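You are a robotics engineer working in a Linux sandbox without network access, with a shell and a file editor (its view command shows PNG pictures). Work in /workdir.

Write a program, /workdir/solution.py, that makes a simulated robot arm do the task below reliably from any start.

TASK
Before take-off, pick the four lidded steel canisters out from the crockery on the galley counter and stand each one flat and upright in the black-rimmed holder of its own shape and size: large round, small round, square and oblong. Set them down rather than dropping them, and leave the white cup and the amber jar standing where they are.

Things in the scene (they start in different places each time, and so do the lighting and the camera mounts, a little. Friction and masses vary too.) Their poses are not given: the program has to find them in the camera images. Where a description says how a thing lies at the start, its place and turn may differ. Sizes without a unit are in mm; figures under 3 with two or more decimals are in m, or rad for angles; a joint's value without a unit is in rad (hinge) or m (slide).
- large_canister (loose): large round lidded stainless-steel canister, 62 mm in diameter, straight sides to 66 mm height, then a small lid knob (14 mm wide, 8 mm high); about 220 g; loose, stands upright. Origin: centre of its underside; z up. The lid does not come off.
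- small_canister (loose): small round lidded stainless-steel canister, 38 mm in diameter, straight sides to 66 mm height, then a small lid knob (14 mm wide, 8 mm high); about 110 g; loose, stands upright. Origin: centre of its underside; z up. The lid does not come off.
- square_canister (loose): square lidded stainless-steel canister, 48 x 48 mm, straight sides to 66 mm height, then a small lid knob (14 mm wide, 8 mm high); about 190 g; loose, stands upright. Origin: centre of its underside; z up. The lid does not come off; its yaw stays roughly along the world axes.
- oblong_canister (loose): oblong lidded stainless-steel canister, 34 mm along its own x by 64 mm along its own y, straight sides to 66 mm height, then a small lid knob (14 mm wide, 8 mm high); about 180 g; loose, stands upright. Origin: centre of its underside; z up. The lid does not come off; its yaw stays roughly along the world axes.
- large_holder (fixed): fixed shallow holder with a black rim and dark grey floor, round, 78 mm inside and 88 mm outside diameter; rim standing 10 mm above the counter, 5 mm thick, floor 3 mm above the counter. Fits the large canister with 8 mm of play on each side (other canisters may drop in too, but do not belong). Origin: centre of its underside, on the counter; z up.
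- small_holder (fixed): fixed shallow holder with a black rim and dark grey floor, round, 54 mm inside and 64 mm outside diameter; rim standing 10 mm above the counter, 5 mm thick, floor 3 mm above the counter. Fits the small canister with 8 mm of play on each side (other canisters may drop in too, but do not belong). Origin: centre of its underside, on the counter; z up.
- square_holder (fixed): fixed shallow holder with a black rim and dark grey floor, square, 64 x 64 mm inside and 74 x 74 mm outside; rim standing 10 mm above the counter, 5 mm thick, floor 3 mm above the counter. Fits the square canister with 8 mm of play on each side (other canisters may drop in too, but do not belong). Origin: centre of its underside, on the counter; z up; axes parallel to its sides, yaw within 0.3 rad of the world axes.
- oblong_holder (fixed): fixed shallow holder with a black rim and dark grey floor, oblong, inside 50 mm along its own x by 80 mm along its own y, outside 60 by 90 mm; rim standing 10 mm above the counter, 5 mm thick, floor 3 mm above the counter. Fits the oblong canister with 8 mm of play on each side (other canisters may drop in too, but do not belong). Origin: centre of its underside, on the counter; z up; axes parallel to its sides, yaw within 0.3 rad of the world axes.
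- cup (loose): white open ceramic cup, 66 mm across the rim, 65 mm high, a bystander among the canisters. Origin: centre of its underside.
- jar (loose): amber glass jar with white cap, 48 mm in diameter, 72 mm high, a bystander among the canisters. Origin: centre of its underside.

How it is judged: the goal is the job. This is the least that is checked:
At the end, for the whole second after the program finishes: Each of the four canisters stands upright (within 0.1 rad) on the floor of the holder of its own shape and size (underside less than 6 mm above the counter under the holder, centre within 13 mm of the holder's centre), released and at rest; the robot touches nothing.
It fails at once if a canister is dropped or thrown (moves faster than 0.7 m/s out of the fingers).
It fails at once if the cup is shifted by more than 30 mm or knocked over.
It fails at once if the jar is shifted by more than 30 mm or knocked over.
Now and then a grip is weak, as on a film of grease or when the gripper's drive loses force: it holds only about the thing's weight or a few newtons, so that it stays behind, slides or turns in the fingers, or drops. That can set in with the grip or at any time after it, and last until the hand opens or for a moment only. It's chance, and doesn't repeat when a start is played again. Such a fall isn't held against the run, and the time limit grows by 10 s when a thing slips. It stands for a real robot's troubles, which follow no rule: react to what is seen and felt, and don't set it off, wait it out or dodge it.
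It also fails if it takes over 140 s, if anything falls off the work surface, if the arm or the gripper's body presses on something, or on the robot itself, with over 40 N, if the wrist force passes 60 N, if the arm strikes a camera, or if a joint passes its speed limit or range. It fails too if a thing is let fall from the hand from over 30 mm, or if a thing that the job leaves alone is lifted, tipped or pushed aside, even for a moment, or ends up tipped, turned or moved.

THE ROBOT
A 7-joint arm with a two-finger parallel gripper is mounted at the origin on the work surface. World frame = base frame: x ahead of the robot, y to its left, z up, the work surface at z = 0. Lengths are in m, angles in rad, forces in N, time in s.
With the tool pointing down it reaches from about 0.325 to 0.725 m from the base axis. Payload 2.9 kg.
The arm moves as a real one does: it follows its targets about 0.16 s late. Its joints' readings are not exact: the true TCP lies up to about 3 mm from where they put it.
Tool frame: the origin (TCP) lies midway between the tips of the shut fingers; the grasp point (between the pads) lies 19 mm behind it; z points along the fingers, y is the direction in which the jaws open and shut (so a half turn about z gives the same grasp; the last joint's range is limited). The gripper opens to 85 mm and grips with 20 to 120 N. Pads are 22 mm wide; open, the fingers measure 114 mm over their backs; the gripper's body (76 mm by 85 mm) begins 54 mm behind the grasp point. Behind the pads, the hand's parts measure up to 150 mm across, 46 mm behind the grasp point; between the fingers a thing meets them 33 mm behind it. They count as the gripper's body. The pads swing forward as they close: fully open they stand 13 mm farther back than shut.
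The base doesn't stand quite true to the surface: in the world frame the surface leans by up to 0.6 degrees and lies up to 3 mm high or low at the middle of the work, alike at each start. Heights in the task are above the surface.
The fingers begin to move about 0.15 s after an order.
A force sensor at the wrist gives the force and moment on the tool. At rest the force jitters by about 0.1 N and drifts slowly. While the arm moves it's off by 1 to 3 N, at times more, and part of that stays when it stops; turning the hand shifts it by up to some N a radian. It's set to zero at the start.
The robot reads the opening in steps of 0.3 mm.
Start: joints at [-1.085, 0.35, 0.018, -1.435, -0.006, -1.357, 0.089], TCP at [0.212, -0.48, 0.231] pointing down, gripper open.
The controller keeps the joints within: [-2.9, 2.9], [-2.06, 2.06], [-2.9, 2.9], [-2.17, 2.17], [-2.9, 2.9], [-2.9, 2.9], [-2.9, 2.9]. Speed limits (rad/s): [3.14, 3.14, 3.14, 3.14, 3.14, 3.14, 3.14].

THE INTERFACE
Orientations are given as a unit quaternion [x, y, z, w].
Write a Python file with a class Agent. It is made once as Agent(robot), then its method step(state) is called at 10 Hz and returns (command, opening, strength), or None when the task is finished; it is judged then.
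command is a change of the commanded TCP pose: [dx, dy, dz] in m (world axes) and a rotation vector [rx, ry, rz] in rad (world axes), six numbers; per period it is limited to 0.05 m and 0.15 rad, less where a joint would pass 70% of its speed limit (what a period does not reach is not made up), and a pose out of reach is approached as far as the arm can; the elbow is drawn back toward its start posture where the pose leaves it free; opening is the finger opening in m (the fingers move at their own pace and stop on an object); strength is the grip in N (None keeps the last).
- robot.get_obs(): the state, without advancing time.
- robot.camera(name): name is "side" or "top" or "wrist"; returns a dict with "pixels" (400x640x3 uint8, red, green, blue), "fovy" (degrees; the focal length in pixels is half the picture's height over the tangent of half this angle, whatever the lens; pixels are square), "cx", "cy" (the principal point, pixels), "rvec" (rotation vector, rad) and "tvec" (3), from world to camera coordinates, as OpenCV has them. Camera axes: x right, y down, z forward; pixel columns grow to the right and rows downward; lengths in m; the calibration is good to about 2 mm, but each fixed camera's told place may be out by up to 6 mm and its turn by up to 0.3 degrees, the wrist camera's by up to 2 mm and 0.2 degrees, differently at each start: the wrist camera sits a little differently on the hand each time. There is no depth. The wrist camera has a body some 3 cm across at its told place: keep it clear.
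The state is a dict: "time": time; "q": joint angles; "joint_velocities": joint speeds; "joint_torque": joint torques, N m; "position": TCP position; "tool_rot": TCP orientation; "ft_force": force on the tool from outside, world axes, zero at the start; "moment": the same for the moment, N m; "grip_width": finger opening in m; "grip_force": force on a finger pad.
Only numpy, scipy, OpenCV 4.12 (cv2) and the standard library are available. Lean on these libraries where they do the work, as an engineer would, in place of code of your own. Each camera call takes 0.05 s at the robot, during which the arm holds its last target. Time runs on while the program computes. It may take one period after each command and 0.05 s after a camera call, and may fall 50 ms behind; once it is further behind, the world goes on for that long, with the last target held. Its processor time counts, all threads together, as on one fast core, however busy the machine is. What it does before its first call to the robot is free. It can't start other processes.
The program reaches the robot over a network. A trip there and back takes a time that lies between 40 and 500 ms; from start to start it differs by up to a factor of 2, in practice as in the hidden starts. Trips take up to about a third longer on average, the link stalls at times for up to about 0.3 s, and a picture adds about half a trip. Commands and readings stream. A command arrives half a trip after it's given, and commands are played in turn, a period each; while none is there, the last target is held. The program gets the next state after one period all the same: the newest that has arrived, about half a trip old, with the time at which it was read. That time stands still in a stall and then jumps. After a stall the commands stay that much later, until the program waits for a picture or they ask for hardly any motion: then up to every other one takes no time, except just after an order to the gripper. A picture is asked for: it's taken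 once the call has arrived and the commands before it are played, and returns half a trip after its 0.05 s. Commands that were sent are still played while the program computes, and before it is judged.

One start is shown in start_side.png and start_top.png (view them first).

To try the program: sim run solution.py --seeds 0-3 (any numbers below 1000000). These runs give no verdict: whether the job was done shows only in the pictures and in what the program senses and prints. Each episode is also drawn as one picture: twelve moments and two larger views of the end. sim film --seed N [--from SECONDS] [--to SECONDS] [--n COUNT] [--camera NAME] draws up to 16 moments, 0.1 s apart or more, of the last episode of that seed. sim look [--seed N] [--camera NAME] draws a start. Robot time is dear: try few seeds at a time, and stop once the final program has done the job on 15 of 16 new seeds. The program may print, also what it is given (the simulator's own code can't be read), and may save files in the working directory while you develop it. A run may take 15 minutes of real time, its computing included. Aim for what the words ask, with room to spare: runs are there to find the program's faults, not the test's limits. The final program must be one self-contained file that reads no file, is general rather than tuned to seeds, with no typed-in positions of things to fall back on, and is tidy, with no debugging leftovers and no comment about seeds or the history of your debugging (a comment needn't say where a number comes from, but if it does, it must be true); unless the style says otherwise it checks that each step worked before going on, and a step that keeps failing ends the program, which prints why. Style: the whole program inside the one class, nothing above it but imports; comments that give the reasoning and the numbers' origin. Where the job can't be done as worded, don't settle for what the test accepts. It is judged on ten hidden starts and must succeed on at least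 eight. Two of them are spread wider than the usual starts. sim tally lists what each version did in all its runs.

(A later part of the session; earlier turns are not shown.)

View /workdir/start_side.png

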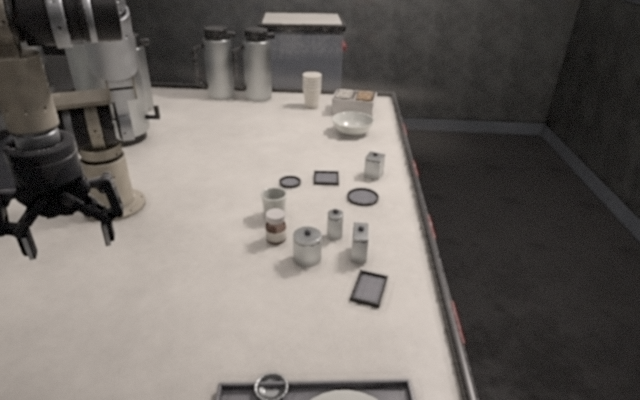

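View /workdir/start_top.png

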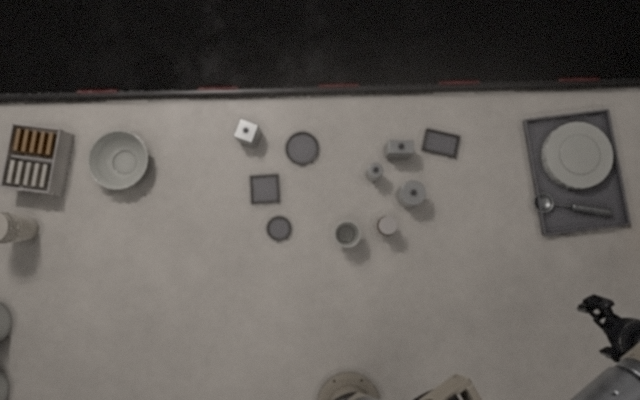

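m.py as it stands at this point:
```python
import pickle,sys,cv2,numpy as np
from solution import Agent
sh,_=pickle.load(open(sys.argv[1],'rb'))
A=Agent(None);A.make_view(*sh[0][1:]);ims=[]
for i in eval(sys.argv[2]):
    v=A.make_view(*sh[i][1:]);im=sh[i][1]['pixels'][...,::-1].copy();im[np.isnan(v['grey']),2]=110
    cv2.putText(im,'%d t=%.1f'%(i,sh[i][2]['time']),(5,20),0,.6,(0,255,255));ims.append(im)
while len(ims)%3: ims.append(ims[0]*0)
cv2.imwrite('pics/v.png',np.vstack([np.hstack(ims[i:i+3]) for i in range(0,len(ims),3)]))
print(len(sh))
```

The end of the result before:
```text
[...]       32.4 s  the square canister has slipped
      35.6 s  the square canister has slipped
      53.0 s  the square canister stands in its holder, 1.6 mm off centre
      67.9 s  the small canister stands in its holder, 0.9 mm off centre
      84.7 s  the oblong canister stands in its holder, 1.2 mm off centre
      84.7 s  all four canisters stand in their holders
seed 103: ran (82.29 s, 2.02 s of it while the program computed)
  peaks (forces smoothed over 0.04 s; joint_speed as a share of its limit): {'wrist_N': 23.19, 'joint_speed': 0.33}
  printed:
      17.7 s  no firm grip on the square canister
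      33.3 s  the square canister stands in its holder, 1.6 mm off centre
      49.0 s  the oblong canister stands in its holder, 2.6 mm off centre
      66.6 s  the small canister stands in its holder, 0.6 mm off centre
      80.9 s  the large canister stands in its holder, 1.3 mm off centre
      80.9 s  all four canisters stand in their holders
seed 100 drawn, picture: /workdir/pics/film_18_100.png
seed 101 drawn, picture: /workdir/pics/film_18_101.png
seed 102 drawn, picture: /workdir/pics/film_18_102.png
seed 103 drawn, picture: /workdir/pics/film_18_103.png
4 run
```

View /workdir/pics/film_18_102.png

```bash
cd /workdir; cat > ends.py <<'E'
import sys,cv2,numpy as np,glob
ims=[]
for s in sys.argv[1:]:
    f=sorted(glob.glob(f'pics/film_*_{s}.png'),key=lambda n:int(n.split('_')[1]))[-1];im=cv2.imread(f)
    a=np.hstack([cv2.resize(im[:225,:300][20:200,60:240],(360,360)),cv2.resize(im[450:675,900:][20:200,60:240],(360,360)),cv2.resize(im[775:1015,680:1160],(720,360)),cv2.resize(im[675:,:600],(480,360))]);cv2.putText(a,s,(5,25),0,.8,(0,255,255),2);ims.append(a)
cv2.imwrite('pics/v.png',np.vstack(ims))
E
python3 ends.py 100 101 102 103
```

View /workdir/pics/v.png

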